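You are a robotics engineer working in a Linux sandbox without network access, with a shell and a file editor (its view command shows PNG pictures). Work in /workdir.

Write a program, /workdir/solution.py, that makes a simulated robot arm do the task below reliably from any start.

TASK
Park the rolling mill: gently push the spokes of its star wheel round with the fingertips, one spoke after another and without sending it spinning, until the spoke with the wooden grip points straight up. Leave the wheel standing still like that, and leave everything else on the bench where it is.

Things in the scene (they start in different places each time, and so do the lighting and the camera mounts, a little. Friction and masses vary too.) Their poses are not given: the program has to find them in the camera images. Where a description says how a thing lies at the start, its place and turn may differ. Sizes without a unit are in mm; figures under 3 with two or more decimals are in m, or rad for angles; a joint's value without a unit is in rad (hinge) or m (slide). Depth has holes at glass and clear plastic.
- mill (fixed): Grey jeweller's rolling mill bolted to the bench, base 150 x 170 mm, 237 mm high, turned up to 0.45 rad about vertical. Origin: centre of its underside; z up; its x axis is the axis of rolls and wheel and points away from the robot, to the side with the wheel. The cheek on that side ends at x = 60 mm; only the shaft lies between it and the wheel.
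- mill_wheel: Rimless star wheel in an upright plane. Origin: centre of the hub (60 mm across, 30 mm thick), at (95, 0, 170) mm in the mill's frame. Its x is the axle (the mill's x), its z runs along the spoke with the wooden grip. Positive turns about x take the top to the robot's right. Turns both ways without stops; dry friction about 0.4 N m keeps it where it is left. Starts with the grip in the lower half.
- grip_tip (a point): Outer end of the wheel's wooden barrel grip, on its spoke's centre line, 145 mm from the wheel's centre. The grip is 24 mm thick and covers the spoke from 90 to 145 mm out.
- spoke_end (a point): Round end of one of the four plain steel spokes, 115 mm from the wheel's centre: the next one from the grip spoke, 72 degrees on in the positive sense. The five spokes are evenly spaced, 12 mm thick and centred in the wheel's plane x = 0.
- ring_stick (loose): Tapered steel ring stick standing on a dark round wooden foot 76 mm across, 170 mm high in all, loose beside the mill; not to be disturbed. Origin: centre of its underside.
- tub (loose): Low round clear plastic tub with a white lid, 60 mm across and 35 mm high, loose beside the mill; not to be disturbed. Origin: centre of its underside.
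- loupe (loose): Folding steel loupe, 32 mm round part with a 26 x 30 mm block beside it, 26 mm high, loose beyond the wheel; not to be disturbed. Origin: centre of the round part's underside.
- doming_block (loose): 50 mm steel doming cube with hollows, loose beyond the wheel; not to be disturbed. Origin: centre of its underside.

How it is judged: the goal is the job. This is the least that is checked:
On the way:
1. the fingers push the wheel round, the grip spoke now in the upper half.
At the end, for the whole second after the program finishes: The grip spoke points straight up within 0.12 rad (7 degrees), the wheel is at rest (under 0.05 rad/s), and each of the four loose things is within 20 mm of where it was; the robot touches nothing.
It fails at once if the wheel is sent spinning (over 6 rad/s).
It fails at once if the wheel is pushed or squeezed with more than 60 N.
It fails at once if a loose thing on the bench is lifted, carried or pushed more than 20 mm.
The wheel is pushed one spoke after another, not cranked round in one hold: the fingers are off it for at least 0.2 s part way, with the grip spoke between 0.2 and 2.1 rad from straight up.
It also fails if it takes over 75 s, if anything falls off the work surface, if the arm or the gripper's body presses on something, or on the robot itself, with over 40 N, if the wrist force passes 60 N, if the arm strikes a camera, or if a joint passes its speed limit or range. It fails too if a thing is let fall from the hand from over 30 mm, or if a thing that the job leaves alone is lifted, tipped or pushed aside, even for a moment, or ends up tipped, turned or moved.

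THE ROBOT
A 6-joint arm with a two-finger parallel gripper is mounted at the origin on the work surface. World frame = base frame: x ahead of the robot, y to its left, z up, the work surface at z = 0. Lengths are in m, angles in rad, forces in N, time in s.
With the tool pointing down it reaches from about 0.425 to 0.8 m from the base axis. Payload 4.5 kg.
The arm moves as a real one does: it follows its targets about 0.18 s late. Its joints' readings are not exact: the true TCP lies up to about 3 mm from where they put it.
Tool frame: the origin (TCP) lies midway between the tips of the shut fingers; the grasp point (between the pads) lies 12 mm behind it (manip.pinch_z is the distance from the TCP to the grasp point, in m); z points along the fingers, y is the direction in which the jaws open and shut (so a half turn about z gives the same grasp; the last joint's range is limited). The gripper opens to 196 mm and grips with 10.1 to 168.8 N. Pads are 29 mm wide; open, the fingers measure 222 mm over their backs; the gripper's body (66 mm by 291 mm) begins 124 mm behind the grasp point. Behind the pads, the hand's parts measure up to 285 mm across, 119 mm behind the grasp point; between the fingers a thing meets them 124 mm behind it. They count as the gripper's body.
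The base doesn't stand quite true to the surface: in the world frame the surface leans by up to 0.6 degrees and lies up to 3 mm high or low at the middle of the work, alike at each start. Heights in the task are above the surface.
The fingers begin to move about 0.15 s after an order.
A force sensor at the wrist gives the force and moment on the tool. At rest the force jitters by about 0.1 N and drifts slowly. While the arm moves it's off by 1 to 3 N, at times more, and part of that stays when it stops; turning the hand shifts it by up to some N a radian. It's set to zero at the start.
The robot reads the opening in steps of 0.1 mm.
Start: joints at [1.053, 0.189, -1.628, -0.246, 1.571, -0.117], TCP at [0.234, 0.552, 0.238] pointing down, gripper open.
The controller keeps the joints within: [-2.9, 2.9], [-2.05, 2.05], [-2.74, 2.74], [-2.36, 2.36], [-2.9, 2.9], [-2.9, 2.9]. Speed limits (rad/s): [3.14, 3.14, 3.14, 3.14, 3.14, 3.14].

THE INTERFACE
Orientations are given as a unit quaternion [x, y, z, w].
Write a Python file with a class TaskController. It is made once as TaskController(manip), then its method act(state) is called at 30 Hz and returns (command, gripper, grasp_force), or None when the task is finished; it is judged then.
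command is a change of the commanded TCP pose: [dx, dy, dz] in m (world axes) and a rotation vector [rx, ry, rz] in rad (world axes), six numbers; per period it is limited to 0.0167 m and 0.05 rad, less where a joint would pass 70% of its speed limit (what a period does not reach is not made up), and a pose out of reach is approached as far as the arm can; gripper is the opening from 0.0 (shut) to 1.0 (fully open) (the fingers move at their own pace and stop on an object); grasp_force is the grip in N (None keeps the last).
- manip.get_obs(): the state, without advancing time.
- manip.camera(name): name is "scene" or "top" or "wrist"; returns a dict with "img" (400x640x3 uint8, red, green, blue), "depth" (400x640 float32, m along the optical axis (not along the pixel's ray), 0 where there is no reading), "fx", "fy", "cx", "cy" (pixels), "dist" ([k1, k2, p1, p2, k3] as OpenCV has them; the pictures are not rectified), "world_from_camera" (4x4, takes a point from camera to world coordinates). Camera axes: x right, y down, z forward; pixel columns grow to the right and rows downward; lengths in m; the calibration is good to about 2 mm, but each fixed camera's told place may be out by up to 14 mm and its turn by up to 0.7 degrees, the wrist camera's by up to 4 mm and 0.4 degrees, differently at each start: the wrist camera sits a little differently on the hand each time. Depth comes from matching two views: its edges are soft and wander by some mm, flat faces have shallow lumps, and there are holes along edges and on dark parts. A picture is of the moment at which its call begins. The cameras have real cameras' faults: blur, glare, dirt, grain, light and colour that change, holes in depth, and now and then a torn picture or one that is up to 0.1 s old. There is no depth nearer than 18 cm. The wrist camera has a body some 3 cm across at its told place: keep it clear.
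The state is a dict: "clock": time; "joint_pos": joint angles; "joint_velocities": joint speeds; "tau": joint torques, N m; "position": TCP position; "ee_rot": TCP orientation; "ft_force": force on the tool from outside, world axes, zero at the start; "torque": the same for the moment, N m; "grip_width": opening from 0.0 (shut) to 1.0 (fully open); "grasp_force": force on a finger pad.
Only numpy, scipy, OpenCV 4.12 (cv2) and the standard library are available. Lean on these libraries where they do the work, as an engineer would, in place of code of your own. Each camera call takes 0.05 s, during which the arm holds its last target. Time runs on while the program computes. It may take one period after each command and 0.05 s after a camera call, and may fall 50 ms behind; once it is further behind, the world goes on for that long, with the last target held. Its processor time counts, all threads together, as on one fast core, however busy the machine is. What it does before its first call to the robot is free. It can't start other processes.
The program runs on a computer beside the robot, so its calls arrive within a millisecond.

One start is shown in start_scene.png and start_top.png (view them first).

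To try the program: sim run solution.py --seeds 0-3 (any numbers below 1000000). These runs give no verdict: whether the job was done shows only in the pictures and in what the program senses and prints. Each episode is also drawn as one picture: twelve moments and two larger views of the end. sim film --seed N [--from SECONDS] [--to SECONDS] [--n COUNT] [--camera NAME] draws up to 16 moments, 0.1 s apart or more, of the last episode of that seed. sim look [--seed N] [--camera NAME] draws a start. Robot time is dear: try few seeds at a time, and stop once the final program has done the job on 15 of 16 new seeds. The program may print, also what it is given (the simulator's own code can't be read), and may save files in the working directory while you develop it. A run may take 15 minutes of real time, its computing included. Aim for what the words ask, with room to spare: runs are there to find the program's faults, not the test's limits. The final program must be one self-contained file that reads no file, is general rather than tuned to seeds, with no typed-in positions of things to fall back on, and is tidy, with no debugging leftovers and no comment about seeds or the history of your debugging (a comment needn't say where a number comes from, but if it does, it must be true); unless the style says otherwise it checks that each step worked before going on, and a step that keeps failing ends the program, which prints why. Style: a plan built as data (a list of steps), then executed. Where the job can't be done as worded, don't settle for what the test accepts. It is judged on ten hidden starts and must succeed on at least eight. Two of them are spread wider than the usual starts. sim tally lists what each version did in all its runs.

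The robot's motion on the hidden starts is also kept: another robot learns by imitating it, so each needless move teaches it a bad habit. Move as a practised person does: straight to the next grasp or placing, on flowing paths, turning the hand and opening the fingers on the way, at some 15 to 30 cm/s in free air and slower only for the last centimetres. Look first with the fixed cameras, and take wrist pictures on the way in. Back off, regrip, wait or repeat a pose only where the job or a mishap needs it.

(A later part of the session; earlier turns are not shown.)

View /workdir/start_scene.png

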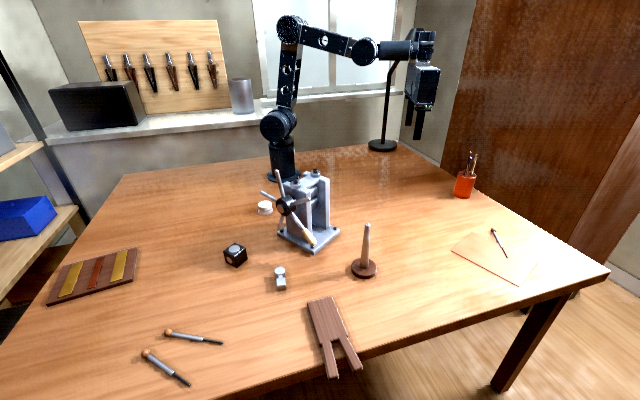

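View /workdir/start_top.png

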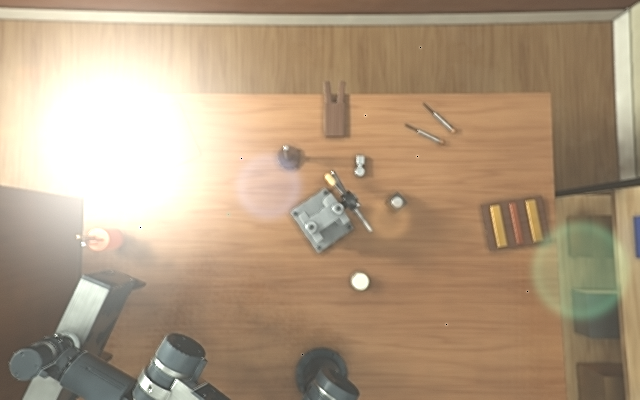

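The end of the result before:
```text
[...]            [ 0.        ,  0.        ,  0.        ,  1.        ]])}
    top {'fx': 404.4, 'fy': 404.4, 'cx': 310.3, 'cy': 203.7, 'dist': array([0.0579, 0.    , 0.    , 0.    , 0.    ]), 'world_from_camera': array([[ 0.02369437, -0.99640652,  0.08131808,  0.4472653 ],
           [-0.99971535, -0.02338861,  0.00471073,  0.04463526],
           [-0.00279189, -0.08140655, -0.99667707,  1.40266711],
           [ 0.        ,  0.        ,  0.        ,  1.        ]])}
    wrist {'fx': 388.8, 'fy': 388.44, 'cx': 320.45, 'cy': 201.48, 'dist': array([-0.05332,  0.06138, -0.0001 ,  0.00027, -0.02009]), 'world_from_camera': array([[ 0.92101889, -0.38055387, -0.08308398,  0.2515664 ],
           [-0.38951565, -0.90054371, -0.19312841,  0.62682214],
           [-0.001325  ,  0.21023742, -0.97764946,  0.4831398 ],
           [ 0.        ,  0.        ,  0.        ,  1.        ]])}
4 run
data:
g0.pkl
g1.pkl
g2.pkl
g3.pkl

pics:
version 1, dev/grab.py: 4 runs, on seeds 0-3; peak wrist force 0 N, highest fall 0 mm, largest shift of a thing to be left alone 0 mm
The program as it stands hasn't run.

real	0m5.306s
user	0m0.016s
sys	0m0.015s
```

```bash
cd /workdir; cat > dev/show.py <<'E'
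import pickle,cv2,numpy as np,sys
rows=[]
for k in range(4):
    d=pickle.load(open(f'data/g{k}.pkl','rb'))
    r=[]
    for n,(x,y) in (('scene',(230,150)),('top',(250,140))):
        c=d[n]; im=c['img'][y:y+140,x:x+160,::-1]; dp=c['depth'][y:y+140,x:x+160]
        lo,hi=(0.6,1.2) if n=='scene' else (1.1,1.45)
        dv=cv2.applyColorMap(np.clip((dp-lo)/(hi-lo)*255,0,255).astype(np.uint8),cv2.COLORMAP_TURBO); dv[dp==0]=0
        r+=[cv2.resize(a,None,fx=3,fy=3,interpolation=cv2.INTER_NEAREST) for a in (im,dv)]
    rows.append(np.hstack(r))
cv2.imwrite('pics/a.png',np.vstack(rows))
cv2.imwrite('pics/w.png',d['wrist']['img'][...,::-1])
E
python3 dev/show.py
```

View /workdir/pics/a.png

View /workdir/pics/w.png

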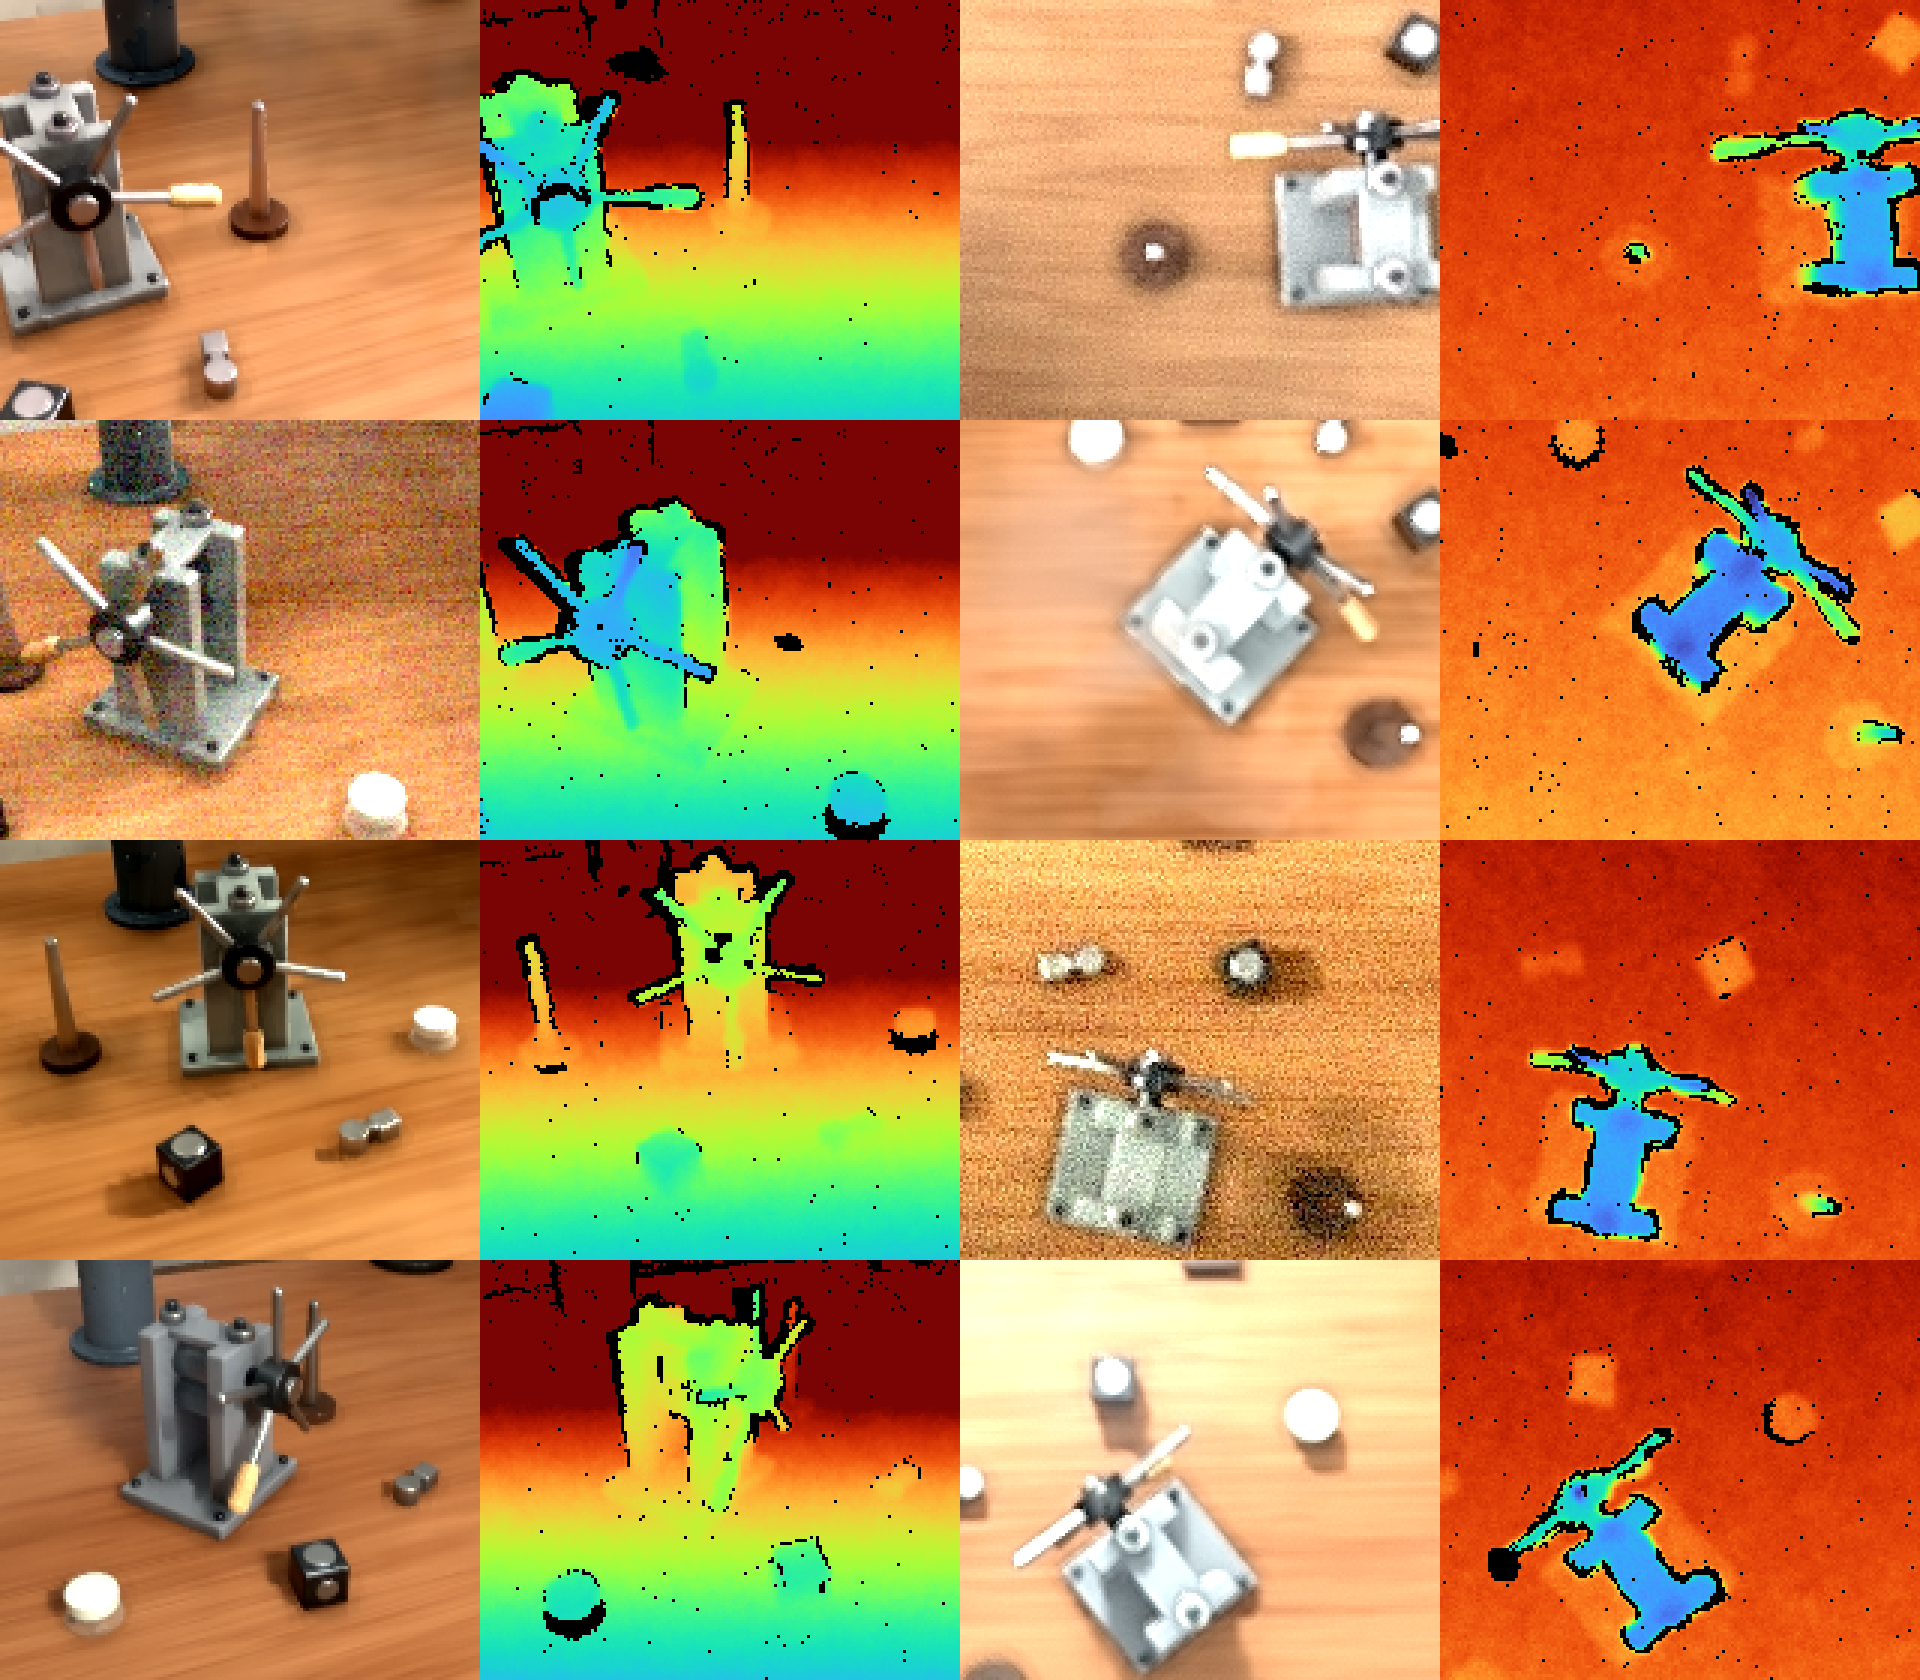

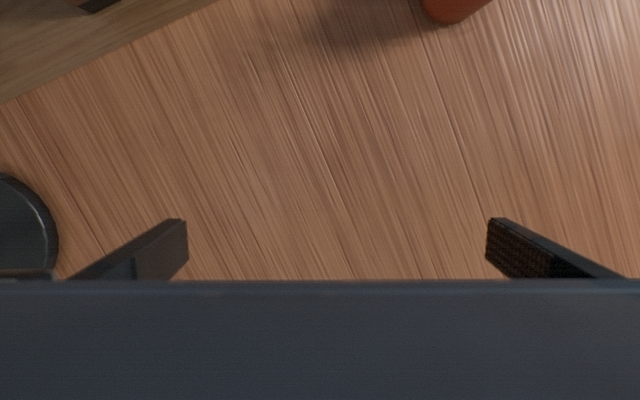

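```bash
cd /workdir; cat > dev/pc.py <<'E'
import pickle,cv2,numpy as np,sys
def cloud(c):
    v,u=np.nonzero(c['depth']>0)
    K=np.array([[c['fx'],0,c['cx']],[0,c['fy'],c['cy']],[0,0,1]])
    n=cv2.undistortPoints(np.c_[u,v].astype(np.float32)[:,None],K,c['dist'])[:,0]
    p=np.c_[n,np.ones(len(n))]*c['depth'][v,u][:,None]
    T=c['world_from_camera']
    return p@T[:3,:3].T+T[:3,3]
def plot(sets,ax,lim,s=1200):
    (a0,a1),(b0,b1)=lim
    im=np.full((int((b1-b0)*s),int((a1-a0)*s),3),255,np.uint8)
    for g in np.arange(-1,1,0.05):
        cv2.line(im,(int((g-a0)*s),0),(int((g-a0)*s),9999),(220,220,220)); cv2.line(im,(0,int((b1-g)*s)),(9999,int((b1-g)*s)),(220,220,220))
    for P,col in sets:
        u=((P[:,ax[0]]-a0)*s).astype(int); v=((b1-P[:,ax[1]])*s).astype(int)
        k=(u>=0)&(v>=0)&(u<im.shape[1]-1)&(v<im.shape[0]-1)
        for du in(0,1):
            for dv in (0,1): im[v[k]+dv,u[k]+du]=col
    return im
if __name__=='__main__':
  rows=[]
  for k in range(4):
    d=pickle.load(open(f'data/g{k}.pkl','rb'))
    S=[]
    for n,col in(('scene',(0,0,255)),('top',(255,0,0))):
        P=cloud(d[n]); P=P[(P[:,0]>0.15)&(P[:,0]<0.75)&(abs(P[:,1])<0.35)]
        t=P[abs(P[:,2])<0.035]
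        for i in range(3):
            co=np.linalg.lstsq(np.c_[t[:,:2],np.ones(len(t))],t[:,2],rcond=None)[0]; r=t[:,2]-np.c_[t[:,:2],np.ones(len(t))]@co; t=t[abs(r)<2.5*r.std()]
        print(k,n,co,co@[.5,0,1],r.std())
        P[:,2]-=np.c_[P[:,:2],np.ones(len(P))]@co
        S.append((P[P[:,2]>0.02],col))
    rows.append(np.hstack([plot(S,(0,1),((0.25,0.75),(-.2,.2)),1000),plot(S,(1,2),((-.3,.3),(0,.4)),1000),plot(S,(0,2),((.25,.75),(0,.4)),1000)]))
  cv2.imwrite('pics/a.png',np.vstack(rows))
E
python3 dev/pc.py
```

View /workdir/pics/a.png

```text
0 scene [ 0.01125719 -0.00444479 -0.01548411] -0.009855511390945424 0.0025123810700465395
0 top [ 0.00457096 -0.00837872  0.00729592] 0.009581404907326826 0.003994803096318004
1 scene [-0.0003559   0.00873049  0.01501575] 0.014837802979900587 0.002082513245468276
1 top [0.0038103  0.0014572  0.00695177] 0.008856921319319274 0.0037405020266150463
2 scene [ 0.00636566  0.01091458 -0.01007533] -0.006892497192560587 0.0023016443925061433
2 top [0.01205715 0.0006999  0.00165243] 0.007681007863846031 0.003975821320575776
3 scene [ 0.00964797  0.00709703 -0.01250202] -0.007678034095816096 0.0021625192426149267
3 top [ 0.00429777  0.01064101 -0.00899853] -0.006849645346129486 0.004082920196574662
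```

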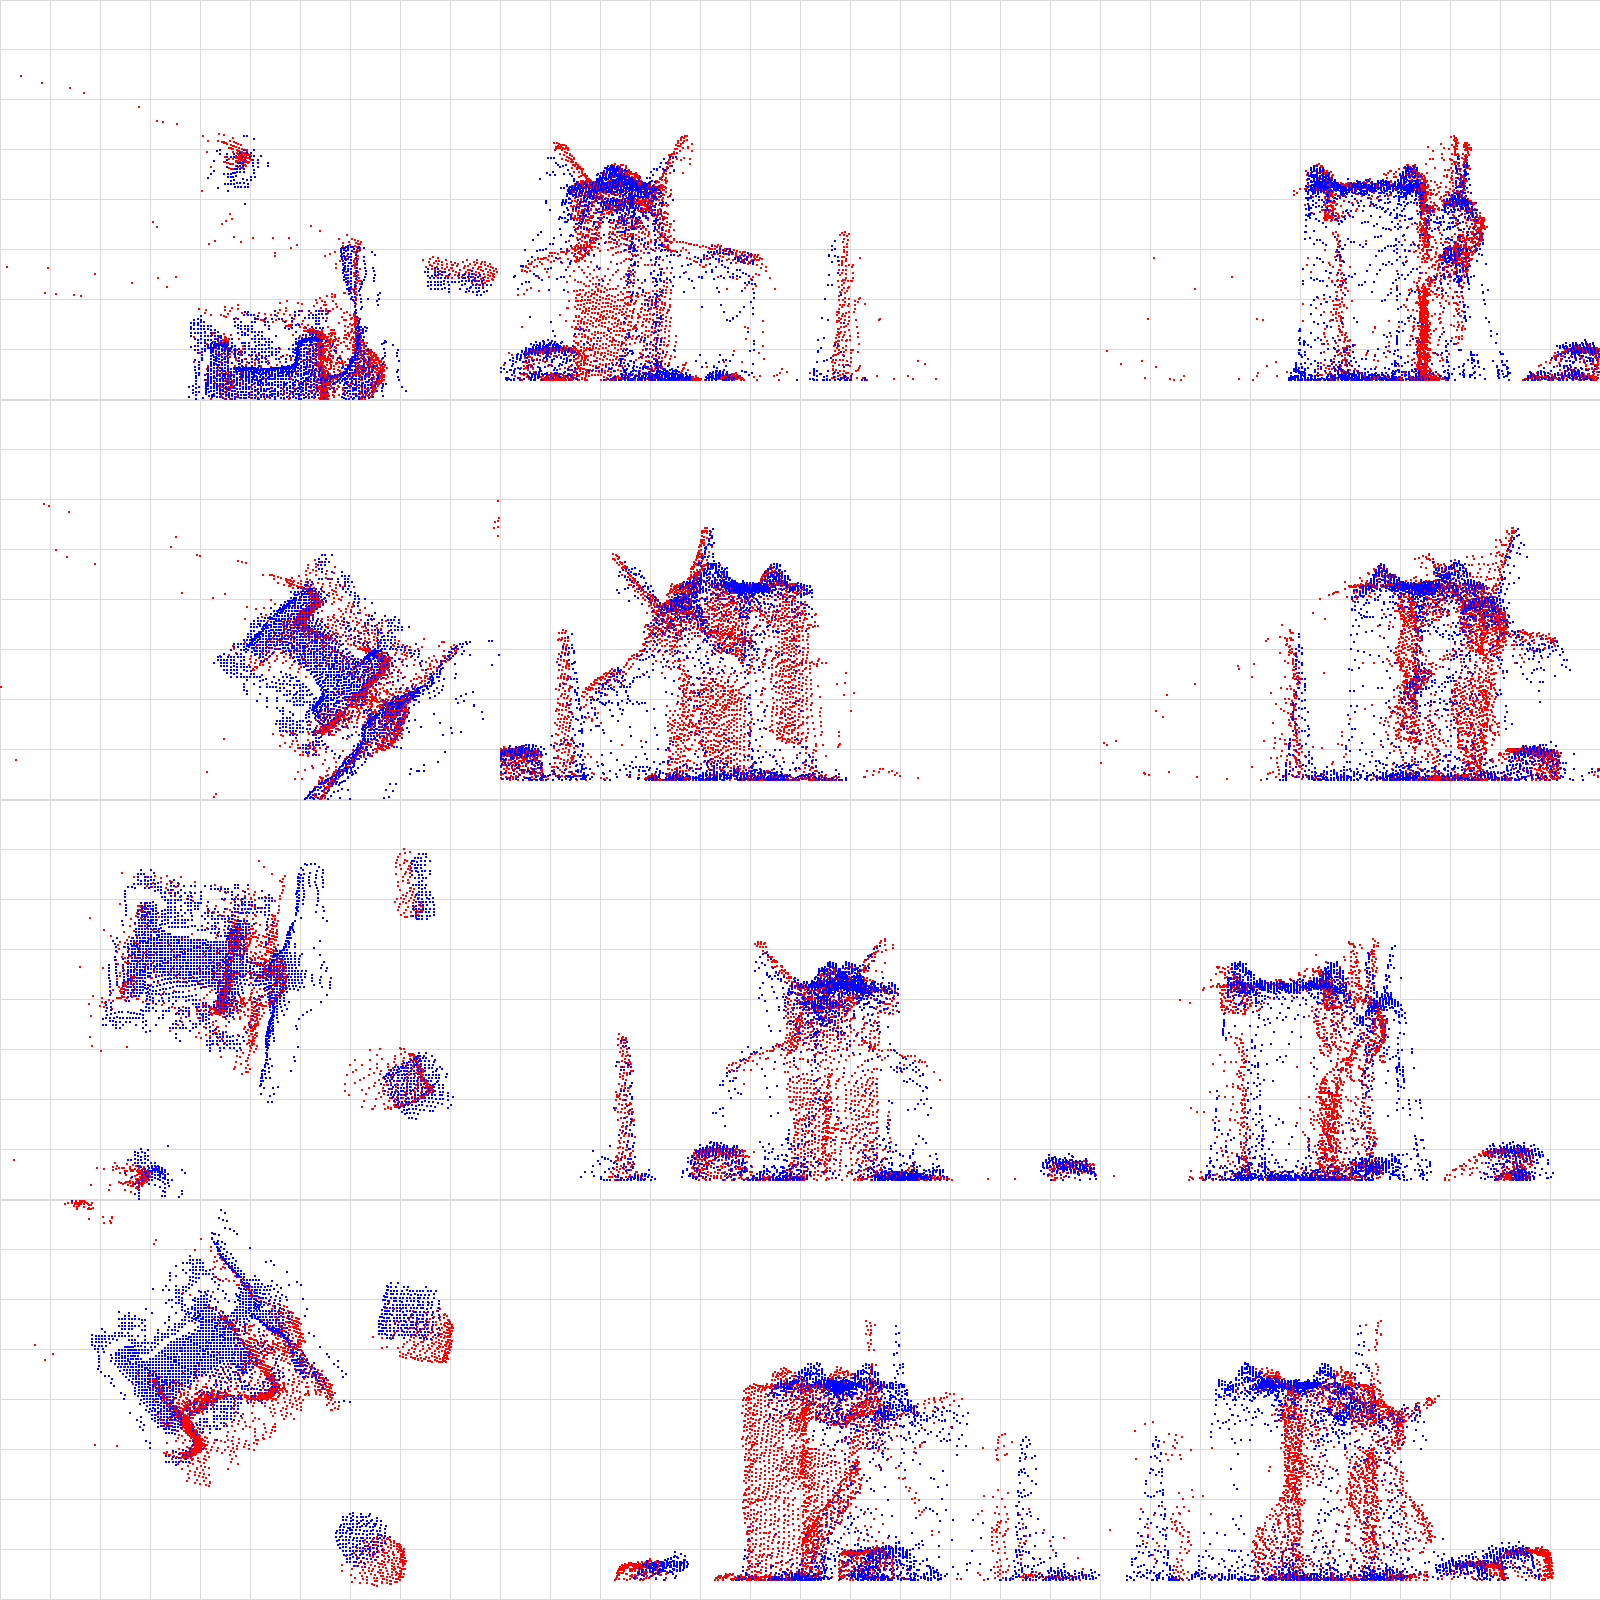

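```bash
cd /workdir; cat > solution.py <<'E'
"""Park the rolling mill: push the star wheel round until its wooden grip points straight up.

The hand points down with the fingers shut and pushes one spoke after another over the top of
the wheel. Every stroke leaves its spoke one pitch past upright, which stands the next spoke
upright, so the stroke on the spoke ahead of the grip parks the wheel.

Wheel frame: origin at the hub, x along the axle (away from the mill), z up. Angles are
measured from straight up, positive about x. `sense` (+1 or -1) is the way the wheel is turned.
"""
from dataclasses import dataclass, replace

import cv2
import numpy as np
from scipy.interpolate import BSpline
from scipy.optimize import least_squares
from scipy.spatial.transform import Rotation

# Wheel and mill (m, rad)
PITCH = 2 * np.pi / 5
HUB_IN_MILL = np.array([0.095, 0.0, 0.170])
HUB_RADIUS, HUB_HALF_THICKNESS = 0.030, 0.015
SPOKE_LENGTH, SPOKE_RADIUS = 0.115, 0.006
GRIP_FROM, GRIP_TO, GRIP_RADIUS = 0.090, 0.145, 0.012
MILL_TOP = 0.213                        # flat top of the cheeks and of the bridge between them
CHEEK = ((0.048, 0.0, MILL_TOP / 2), (0.012, 0.048, MILL_TOP / 2))   # centre, half size
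BRIDGE = ((0.0, 0.0, MILL_TOP - 0.008), (0.060, 0.022, 0.008))

# Strokes (m, rad)
FINGER_HALF = 0.013                     # from the TCP to the back of a shut finger
FINGER_DEPTH = 0.025                    # how far inside a spoke's end the fingertip pushes
LEAD_IN = 0.22                          # a stroke starts this far behind its spoke
CLEAR_HEIGHT = SPOKE_LENGTH + 0.030     # fingertip above the hub when it crosses the spokes
WITHDRAWAL = 0.050

# Motion (m, s, N)
PERIOD = 1 / 30
MAX_SHIFT, MAX_TURN = 0.016, 0.045      # per command
TRAVEL_SPEED, NEAR_SPEED, PUSH_SPEED, TOUCH_SPEED = 0.28, 0.18, 0.10, 0.06
ACCELERATION = 0.6
MAX_FORCE = 25.0

# Checks
PARKED = 0.06                           # rad from straight up
STROKE_TOLERANCE = 0.20                 # rad between the planned and the seen end of a stroke
MAX_PLANS = 4
TIME_LIMIT = 65.0


class StepFailed(Exception):
    """A step did not do what it was meant to."""


def wrap(angle, period=2 * np.pi):
    return (angle + period / 2) % period - period / 2


def yaw_matrix(yaw):
    c, s = np.cos(yaw), np.sin(yaw)
    return np.array([[c, -s, 0.0], [s, c, 0.0], [0.0, 0.0, 1.0]])


# ---------------------------------------------------------------------------- perception

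@dataclass(frozen=True)
class Wheel:
    """The hub's place, the axle's heading and the grip spoke's angle."""
    hub: np.ndarray
    yaw: float
    angle: float = 0.0

    def to_local(self, points):
        return (points - self.hub) @ yaw_matrix(self.yaw)

    def to_world(self, points):
        return points @ yaw_matrix(self.yaw).T + self.hub


class DepthView:
    """One depth picture, as points in the world."""

    def __init__(self, picture, stride=1):
        self.depth = picture["depth"]
        self.pose = np.array(picture["world_from_camera"], dtype=float)
        self.dist = np.asarray(picture["dist"], dtype=float)
        self.intrinsics = np.array([[picture["fx"], 0, picture["cx"]],
                                    [0, picture["fy"], picture["cy"]], [0, 0, 1]])
        self.stride = stride

    def points(self, stride, window=None):
        """World points of every `stride`-th pixel, within (left, top, right, bottom) if given."""
        left, top, right, bottom = window or (0, 0, *self.depth.shape[::-1])
        rows, cols = np.nonzero(self.depth[top:bottom:stride, left:right:stride] > 0)
        if not len(rows):
            return np.empty((0, 3))
        rows, cols = rows * stride + top, cols * stride + left
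        pixels = np.column_stack([cols, rows]).astype(np.float32)[:, None]
        rays = cv2.undistortPoints(pixels, self.intrinsics, self.dist)[:, 0]
        in_camera = np.column_stack([rays, np.ones(len(rays))]) * self.depth[rows, cols, None]
        return np.einsum("ij,nj->ni", self.pose[:3, :3], in_camera) + self.pose[:3, 3]

    def project(self, points):
        """Pixels (column, row) and depths of world points."""
        in_camera = (points - self.pose[:3, 3]) @ self.pose[:3, :3]
        pixels, _ = cv2.projectPoints(in_camera, np.zeros(3), np.zeros(3), self.intrinsics, self.dist)
        return np.rint(pixels[:, 0]).astype(int), in_camera[:, 2]

    def level(self):
        """Correct the camera's pose so that the bench it sees lies at z = 0."""
        points = self.points(6)
        bench = points[within_reach(points) & (np.abs(points[:, 2]) < 0.04)]
        if len(bench) < 100:
            raise StepFailed("a fixed camera does not see the bench")
        middle = bench.mean(axis=0) * [1, 1, 0]
        design = np.column_stack([(bench - middle)[:, :2], np.ones(len(bench))])
        slope_x, slope_y, height = least_squares(
            lambda plane: design @ plane - bench[:, 2], np.zeros(3), jac=lambda _: design,
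            loss="cauchy", f_scale=0.004).x
        turn = Rotation.from_rotvec([-slope_y, slope_x, 0.0]).as_matrix()
        self.pose[:3, :3] = turn @ self.pose[:3, :3]
        self.pose[:3, 3] = turn @ (self.pose[:3, 3] - middle - [0, 0, height]) + middle
        return self

    def points_near(self, wheel, stride):
        """World points in a box round the mill and its wheel, above the mill's base."""
        low, high = np.array([-0.185, -0.17, -0.14]), np.array([0.045, 0.17, 0.16])
        corners = np.stack(np.meshgrid(*zip(low, high)), axis=-1).reshape(-1, 3)
        pixels, _ = self.project(wheel.to_world(corners))
        size = self.depth.shape[::-1]
        points = self.points(stride, (*np.clip(pixels.min(axis=0), 0, size),
                                      *np.clip(pixels.max(axis=0), 0, size)))
        local = wheel.to_local(points)
        return points[np.all((local > low) & (local < high), axis=1)]

    def occupancy(self, points):
        """+1 where a surface is seen at a point, -1 where the view passes it, 0 if unknown."""
        pixels, depths = self.project(points)
        inside = np.all((pixels >= 0) & (pixels < self.depth.shape[::-1]), axis=1)
        seen = np.zeros(len(points))
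        seen[inside] = self.depth[pixels[inside, 1], pixels[inside, 0]]
        behind = seen - depths
        return np.where(seen > 0, (np.abs(behind + 0.005) < 0.022) * 1.0 - (behind > 0.030), 0.0)


def within_reach(points):
    distance = np.hypot(points[:, 0], points[:, 1])
    return (distance > 0.25) & (distance < 0.85) & (points[:, 0] > 0.5 * distance)


def box_distance(offsets):
    """Signed distance to a box, from the per-axis distances (rows) beyond its faces."""
    return np.sqrt((np.maximum(offsets, 0) ** 2).sum(axis=0)) + np.minimum(offsets.max(axis=0), 0)


def body_distance(local):
    """Signed distance from points in the wheel frame to the mill's cheeks, bridge and hub."""
    folded = np.abs(local + HUB_IN_MILL)
    parts = [box_distance((np.abs(folded - centre) - half).T) for centre, half in (CHEEK, BRIDGE)]
    parts.append(box_distance(np.array([np.abs(local[:, 0]) - HUB_HALF_THICKNESS,
                                        np.hypot(local[:, 1], local[:, 2]) - HUB_RADIUS])))
    return np.min(parts, axis=0)


def polar(local):
    return np.hypot(local[:, 1], local[:, 2]), np.arctan2(-local[:, 1], local[:, 2])


def spoke_distance(local, angle):
    """Signed distance from points in the wheel frame to the spokes and the grip."""
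    radius, bearing = polar(local)
    off = wrap(bearing - angle, PITCH)
    along, across = radius * np.cos(off), np.hypot(radius * np.sin(off), local[:, 0])
    steel = np.hypot(np.maximum(along - SPOKE_LENGTH + SPOKE_RADIUS, 0), across) - SPOKE_RADIUS
    wood = box_distance(np.array([np.maximum(GRIP_FROM - along, along - GRIP_TO), across - GRIP_RADIUS]))
    return np.where(np.abs(wrap(bearing - angle)) < PITCH / 2, np.minimum(steel, wood), steel)


def among_spokes(local):
    radius, _ = polar(local)
    return (np.abs(local[:, 0]) < 0.018) & (radius > HUB_RADIUS + 0.012) & (radius < GRIP_TO)


def thin_out(points, count):
    return points[::max(1, len(points) // count)]


def fit_body(points, guess):
    """Place the mill's body on the points, from a guess a few centimetres off."""
    points = thin_out(points, 600)
    if len(points) < 100:
        raise StepFailed("too little of the mill is in view")
    pose = np.append(guess.hub, guess.yaw)
    for scale in (0.012, 0.004):
        pose = least_squares(lambda p: body_distance(Wheel(p[:3], p[3]).to_local(points)), pose,
                             loss="cauchy", f_scale=scale, x_scale=[1, 1, 1, 10],
                             ftol=1e-3, max_nfev=15).x
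    return Wheel(pose[:3], pose[3], guess.angle)


def fit_wheel(points, guess):
    """Refine the pose and the angle together, on the body's and the spokes' points."""
    on_spokes = among_spokes(guess.to_local(points))
    body, spokes = thin_out(points[~on_spokes], 300), thin_out(points[on_spokes], 300)
    if len(spokes) < 30:
        raise StepFailed("the spokes are not in view")

    def residuals(p):
        wheel = Wheel(p[:3], p[3])
        return np.concatenate([body_distance(wheel.to_local(body)),
                               spoke_distance(wheel.to_local(spokes), p[4])])

    fit = least_squares(residuals, [*guess.hub, guess.yaw, guess.angle], loss="cauchy",
                        f_scale=0.003, x_scale=[1, 1, 1, 10, 10], ftol=1e-3, max_nfev=12)
    if np.mean(np.abs(fit.fun[len(body):]) < 0.006) < 0.5:
        raise StepFailed("what is seen does not match the wheel")
    return Wheel(fit.x[:3], fit.x[3], wrap(fit.x[4]))


def spoke_phase(points, wheel):
    """The angle of the spokes, up to whole pitches."""
    local = wheel.to_local(points)
    radius, bearing = polar(local[among_spokes(local)])
    return np.angle(np.sum(radius * np.exp(5j * bearing))) / 5


def grip_angle(sightings, phase):
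    """Of the five spokes at `phase`, the angle of the one that reaches on past the others."""
    angles = wrap(phase + PITCH * np.arange(5))
    radii, aside = (grid.ravel() for grid in np.meshgrid(np.linspace(0.126, 0.140, 5), [-0.005, 0, 0.005]))
    scores = []
    for angle in angles:
        probes = np.column_stack([0 * radii, -radii * np.sin(angle) + aside * np.cos(angle),
                                  radii * np.cos(angle) + aside * np.sin(angle)])
        scores.append(sum(view.occupancy(wheel.to_world(probes)).mean() for view, wheel in sightings))
    second, best = np.argsort(scores)[-2:]
    if scores[best] - scores[second] < 0.4:
        raise StepFailed("cannot tell which spoke has the grip")
    return angles[best]


def find_mill(view):
    """A first guess from above: the largest flat patch at the height of the mill's top."""
    cell = 0.008
    points = view.points(2)
    points = points[within_reach(points) & (np.abs(points[:, 2] - MILL_TOP - 0.008) < 0.02)]
    if len(points) < 50:
        raise StepFailed("the mill is not in view")
    cells = ((points[:, :2] - points[:, :2].min(axis=0)) / cell).astype(int)
    grid = np.zeros(cells.max(axis=0) + 1, np.uint8)
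    grid[tuple(cells.T)] = 1
    _, labels = cv2.connectedComponents(cv2.morphologyEx(grid, cv2.MORPH_OPEN, np.ones((3, 3), np.uint8)))
    labels = labels[tuple(cells.T)]
    if not labels.any():
        raise StepFailed("the mill is not in view")
    patch = points[labels == np.bincount(labels[labels > 0]).argmax(), :2]
    centre = patch.mean(axis=0)
    axis = np.linalg.eigh(np.cov(patch.T))[1][:, 1]
    axis *= np.sign(axis @ centre)
    yaw = np.arctan2(axis[1], axis[0])
    return Wheel(np.append(centre, 0.0) + yaw_matrix(yaw) @ HUB_IN_MILL, yaw)


def survey(top, scene):
    """The wheel as the top camera and as the scene camera see it; each has its own offset."""
    guess = find_mill(top)
    top_points, scene_points = top.points_near(guess, 1), scene.points_near(guess, 1)
    from_top = fit_body(top_points, guess)
    from_scene = fit_body(scene_points, from_top)
    angle = grip_angle([(top, from_top), (scene, from_scene)], spoke_phase(scene_points, from_scene))
    from_scene = fit_wheel(scene_points, replace(from_scene, angle=angle))
    return from_top, from_scene
E
cat > dev/off.py <<'E'
import sys,pickle,time,glob; sys.path.insert(0,'/workdir')
from solution import *
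def overlay(pic,view,w,z=4,half=70):
    im=cv2.resize(pic['img'][...,::-1],None,fx=z,fy=z,interpolation=cv2.INTER_CUBIC)
    def pr(P):
        c=(w.to_world(np.array(P,float))-view.pose[:3,3])@view.pose[:3,:3]
        p=cv2.projectPoints(c,np.zeros(3),np.zeros(3),view.intrinsics,view.dist)[0][:,0]
        return np.rint((p+.5)*z-.5).astype(int)
    for k in range(5):
        a=w.angle+k*PITCH; L=.145 if k==0 else .115
        p=pr([[0,0,0],[0,-L*np.sin(a),L*np.cos(a)]]); cv2.line(im,tuple(p[0]),tuple(p[1]),(0,0,255) if k==0 else (0,200,0),1,cv2.LINE_AA)
    for c,h in (CHEEK,((-CHEEK[0][0],0,CHEEK[0][2]),CHEEK[1]),BRIDGE):
        p=pr([np.array(c)+np.array(h)*[a,b,1]-HUB_IN_MILL for a,b in((1,1),(1,-1),(-1,-1),(-1,1))]); cv2.polylines(im,[p],True,(255,0,0),1,cv2.LINE_AA)
    c=pr([[-.03,0,0]])[0]; H=half*z
    im=cv2.copyMakeBorder(im,H,H,H,H,0); c=np.clip(c,0,[640*z,400*z])
    return im[c[1]:c[1]+2*H,c[0]:c[0]+2*H]
if __name__=='__main__':
  rows=[]
  for k in range(4):
    d=pickle.load(open(f'data/g{k}.pkl','rb'))
    for s in('','2'):
        t=time.process_time()
        top,sc=DepthView(d['top'+s]).level(),DepthView(d['scene'+s]).level()
        a,b=survey(top,sc); t=time.process_time()-t
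        print(k,find_mill(top),'\n ',a,'\n ',b,round(t,3))
    rows.append(np.vstack([overlay(d['top2'],top,replace(a,angle=b.angle),4,60),overlay(d['scene2'],sc,b,4,60)]))
  cv2.imwrite('pics/a.png',np.hstack(rows))
E
python3 dev/off.py
```

View /workdir/pics/a.png

```text
0 Wheel(hub=array([ 0.60709088, -0.17870806,  0.17      ]), yaw=np.float64(0.09366065050374074), angle=0.0) 
  Wheel(hub=array([ 0.6114703 , -0.18500005,  0.17139544]), yaw=np.float64(0.06645411551258384), angle=0.0) 
  Wheel(hub=array([ 0.60759865, -0.17338   ,  0.17043328]), yaw=np.float64(0.09183455606685313), angle=np.float64(-1.825760597762135)) 0.052
0 Wheel(hub=array([ 0.61364302, -0.1676699 ,  0.17      ]), yaw=np.float64(0.17880482159110545), angle=0.0) 
  Wheel(hub=array([ 0.61096862, -0.1833157 ,  0.17013748]), yaw=np.float64(0.08249547791256928), angle=0.0) 
  Wheel(hub=array([ 0.60749749, -0.17336082,  0.17098934]), yaw=np.float64(0.08736425779820838), angle=np.float64(-1.8167508616737493)) 0.055
1 Wheel(hub=array([ 0.64810123, -0.11138389,  0.17      ]), yaw=np.float64(-0.6508448358435245), angle=0.0) 
  Wheel(hub=array([ 0.6369601 , -0.12371316,  0.17104816]), yaw=np.float64(-0.7784985044699554), angle=0.0) 
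  Wheel(hub=array([ 0.62767019, -0.12355994,  0.17024776]), yaw=np.float64(-0.771818372272221), angle=np.float64(2.0732352390500264)) 0.053
1 Wheel(hub=array([ 0.64518659, -0.11986602,  0.17      ]), yaw=np.float64(-0.712391194295233), angle=0.0) 
  Wheel(hub=array([ 0.63740225, -0.12427418,  0.17145789]), yaw=np.float64(-0.7664806446088333), angle=0.0) 
  Wheel(hub=array([ 0.62710082, -0.12403522,  0.16979696]), yaw=np.float64(-0.7726223702118374), angle=np.float64(2.085772483038534)) 0.047
Traceback (most recent call last):
  File "/workdir/dev/off.py", line 24, in <module>
    a,b=survey(top,sc); t=time.process_time()-t
        ~~~~~~^^^^^^^^
  File "/workdir/solution.py", line 269, in survey
    from_scene = fit_wheel(scene_points, replace(from_scene, angle=angle))
  File "/workdir/solution.py", line 204, in fit_wheel
    raise StepFailed("the spokes are not in view")
solution.StepFailed: the spokes are not in view
```

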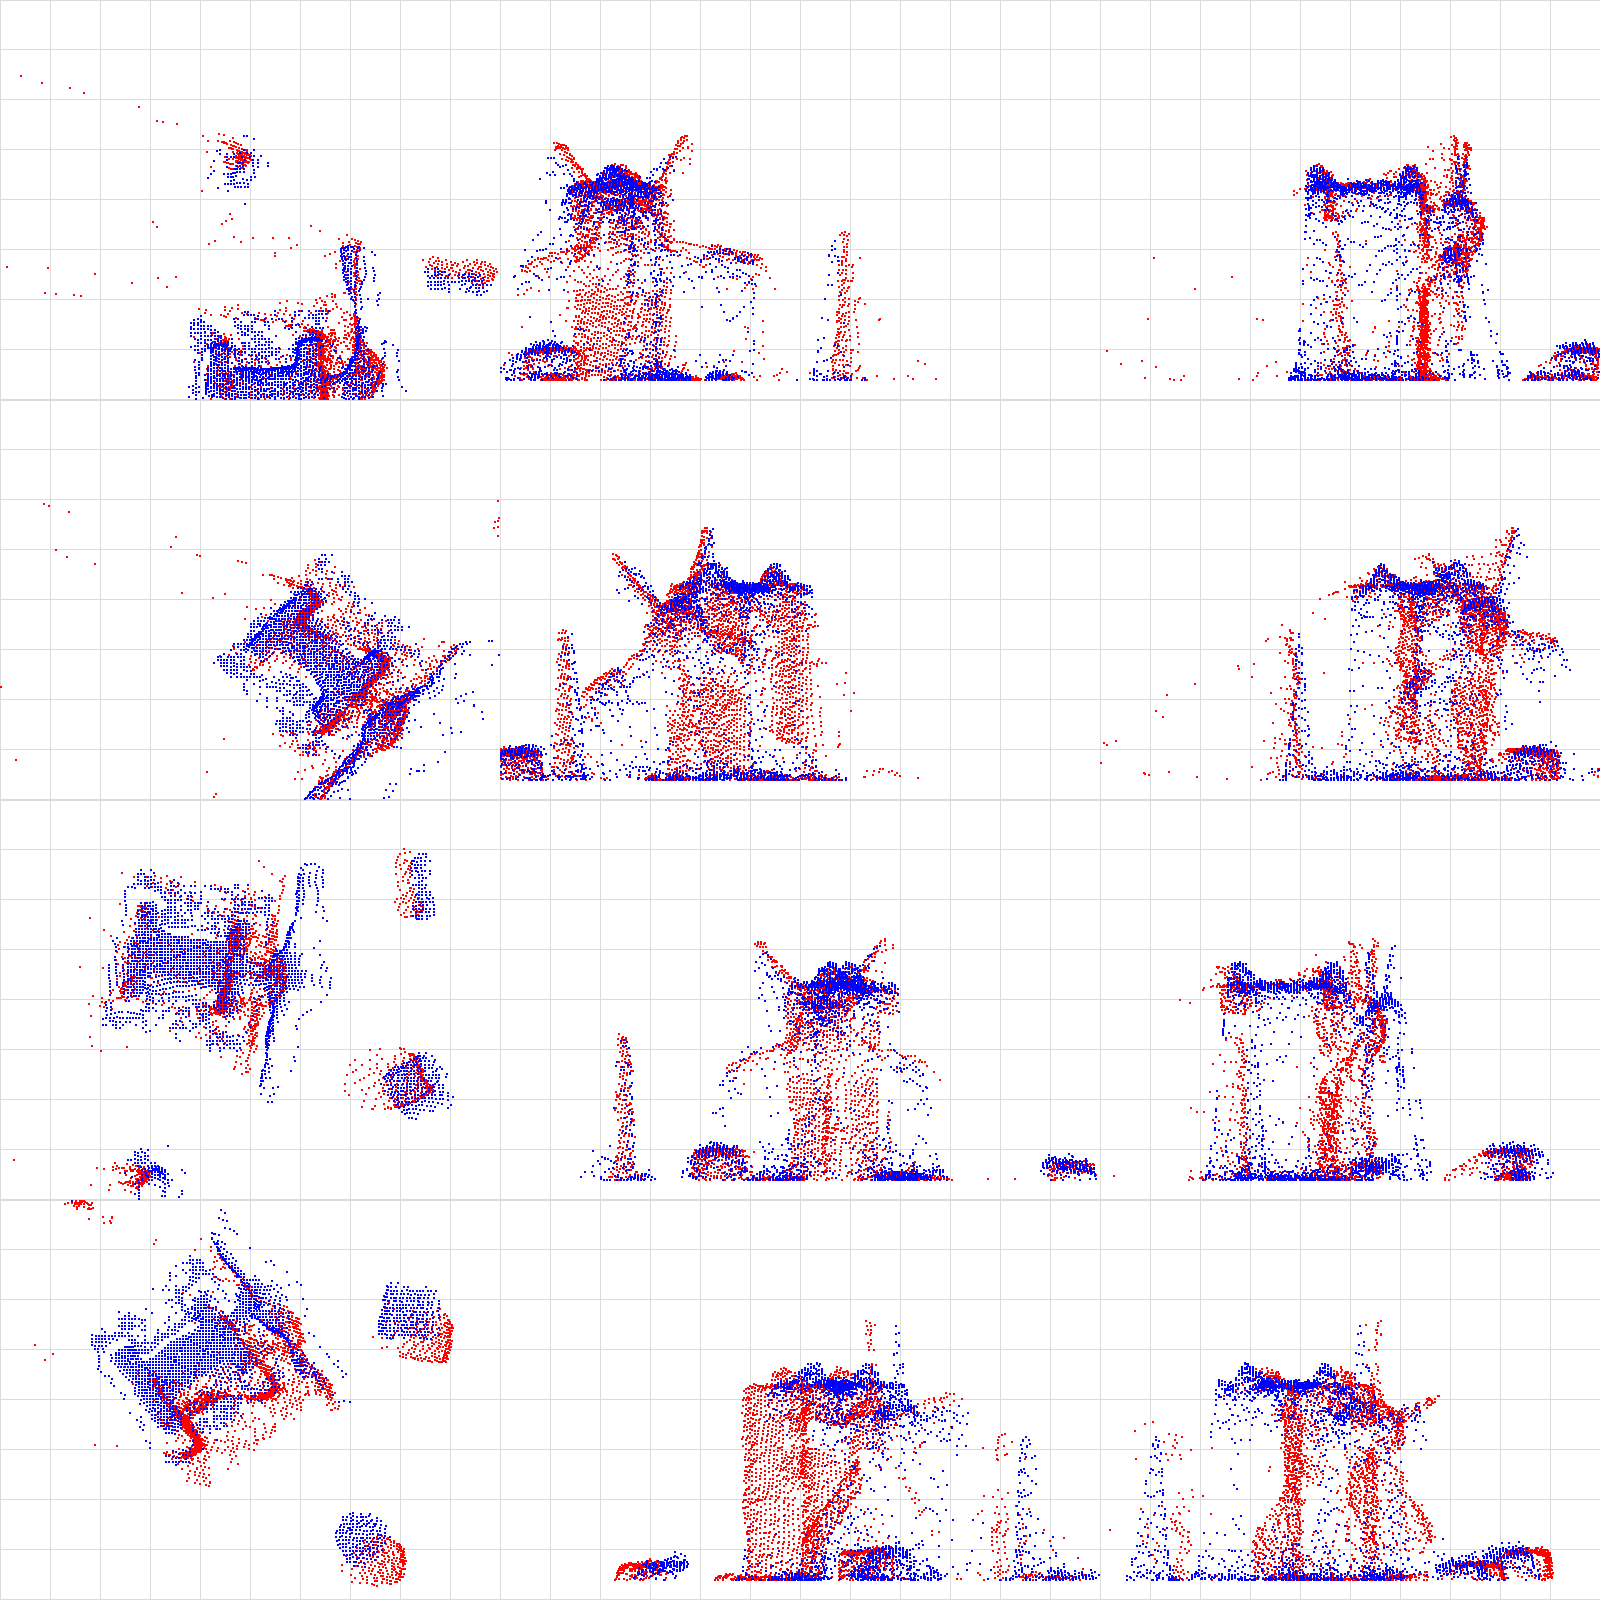

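```bash
cd /workdir; python3 - <<'E'
s=open('solution.py').read()
a=s.index('def fit_body'); b=s.index('def fit_wheel')
s=s[:a]+'''def fit_body(view, points, guess):
    """Place the mill's body on the points, from a guess a few centimetres off."""
    if len(points) < 100:
        raise StepFailed("too little of the mill is in view")
    # Coarse: the level shift that puts most points on faces turned towards the camera.
    steps = np.arange(-0.036, 0.037, 0.008)
    shifts = np.stack(np.meshgrid(steps, steps, [0.0]), axis=-1).reshape(-1, 1, 3)
    sample = thin_out(points, 200)
    to_camera = view.pose[:3, 3] - guess.hub
    on, before = (body_distance(guess.to_local(p - shifts).reshape(-1, 3)).reshape(len(shifts), -1)
                  for p in (sample, sample + 0.012 * to_camera / np.linalg.norm(to_camera)))
    score = np.sum(np.exp(-(on / 0.006) ** 2) * (before > on), axis=1)
    sample = thin_out(points, 600)
    pose = least_squares(lambda p: body_distance(Wheel(p[:3], p[3]).to_local(sample)),
                         [*guess.hub + shifts[score.argmax(), 0], guess.yaw], loss="cauchy",
                         f_scale=0.004, x_scale=[1, 1, 1, 10], ftol=1e-3, max_nfev=20).x
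    return Wheel(pose[:3], pose[3], guess.angle)


'''+s[b:]
s=s.replace('fit_body(top_points','fit_body(top, top_points').replace('fit_body(scene_points','fit_body(scene, scene_points')
open('solution.py','w').write(s)
E
python3 dev/off.py
```

View /workdir/pics/a.png

```text
0 Wheel(hub=array([ 0.60709088, -0.17870806,  0.17      ]), yaw=np.float64(0.09366065050374074), angle=0.0) 
  Wheel(hub=array([ 0.6110078 , -0.18493638,  0.17127224]), yaw=np.float64(0.06752546964562996), angle=0.0) 
  Wheel(hub=array([ 0.60755652, -0.17350525,  0.17040628]), yaw=np.float64(0.09130975996718921), angle=np.float64(-1.825590953129279)) 0.057
0 Wheel(hub=array([ 0.61364302, -0.1676699 ,  0.17      ]), yaw=np.float64(0.17880482159110545), angle=0.0) 
  Wheel(hub=array([ 0.60989855, -0.18292566,  0.17008144]), yaw=np.float64(0.08855788304579319), angle=0.0) 
  Wheel(hub=array([ 0.60734846, -0.17312315,  0.17090267]), yaw=np.float64(0.08680286447687398), angle=np.float64(-1.8178610218514666)) 0.055
1 Wheel(hub=array([ 0.64810123, -0.11138389,  0.17      ]), yaw=np.float64(-0.6508448358435245), angle=0.0) 
  Wheel(hub=array([ 0.63709654, -0.12356606,  0.17098539]), yaw=np.float64(-0.7775303066216062), angle=0.0) 
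  Wheel(hub=array([ 0.62762543, -0.12370285,  0.17019892]), yaw=np.float64(-0.7723163352328785), angle=np.float64(2.074030911202005)) 0.064
1 Wheel(hub=array([ 0.64518659, -0.11986602,  0.17      ]), yaw=np.float64(-0.712391194295233), angle=0.0) 
  Wheel(hub=array([ 0.63833475, -0.12353307,  0.17127427]), yaw=np.float64(-0.7519082443740387), angle=0.0) 
  Wheel(hub=array([ 0.62719376, -0.12415762,  0.16977044]), yaw=np.float64(-0.773378822103689), angle=np.float64(2.0854156412070113)) 0.053
2 Wheel(hub=array([0.53072821, 0.03256986, 0.17      ]), yaw=np.float64(-0.08340950505906011), angle=0.0) 
  Wheel(hub=array([0.53576303, 0.02333472, 0.17210842]), yaw=np.float64(-0.17373802167943625), angle=0.0) 
  Wheel(hub=array([0.51275244, 0.02805616, 0.17108001]), yaw=np.float64(-0.1980980073652078), angle=np.float64(-3.0791434238799806)) 0.058
2 Wheel(hub=array([0.52890414, 0.02696437, 0.17      ]), yaw=np.float64(-0.1529212184956383), angle=0.0) 
  Wheel(hub=array([0.53455099, 0.02195586, 0.17187863]), yaw=np.float64(-0.21001340720300676), angle=0.0) 
  Wheel(hub=array([0.5127151 , 0.02643138, 0.17169873]), yaw=np.float64(-0.2004641337344652), angle=np.float64(-3.0803305001693646)) 0.051
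3 Wheel(hub=array([0.5039548 , 0.10032889, 0.17      ]), yaw=np.float64(0.7447800382636918), angle=0.0) 
  Wheel(hub=array([0.51221709, 0.10220483, 0.17291709]), yaw=np.float64(0.6797764829893653), angle=0.0) 
  Wheel(hub=array([0.52525467, 0.07564164, 0.17000349]), yaw=np.float64(0.6657165633295432), angle=np.float64(2.5443521490588754)) 0.053
3 Wheel(hub=array([0.50385303, 0.10075466, 0.17      ]), yaw=np.float64(0.7322788140447104), angle=0.0) 
  Wheel(hub=array([0.51175686, 0.09777244, 0.17290013]), yaw=np.float64(0.6387605096070283), angle=0.0) 
  Wheel(hub=array([0.52552861, 0.07628447, 0.16940751]), yaw=np.float64(0.6724877600534722), angle=np.float64(2.545124135335941)) 0.055
```

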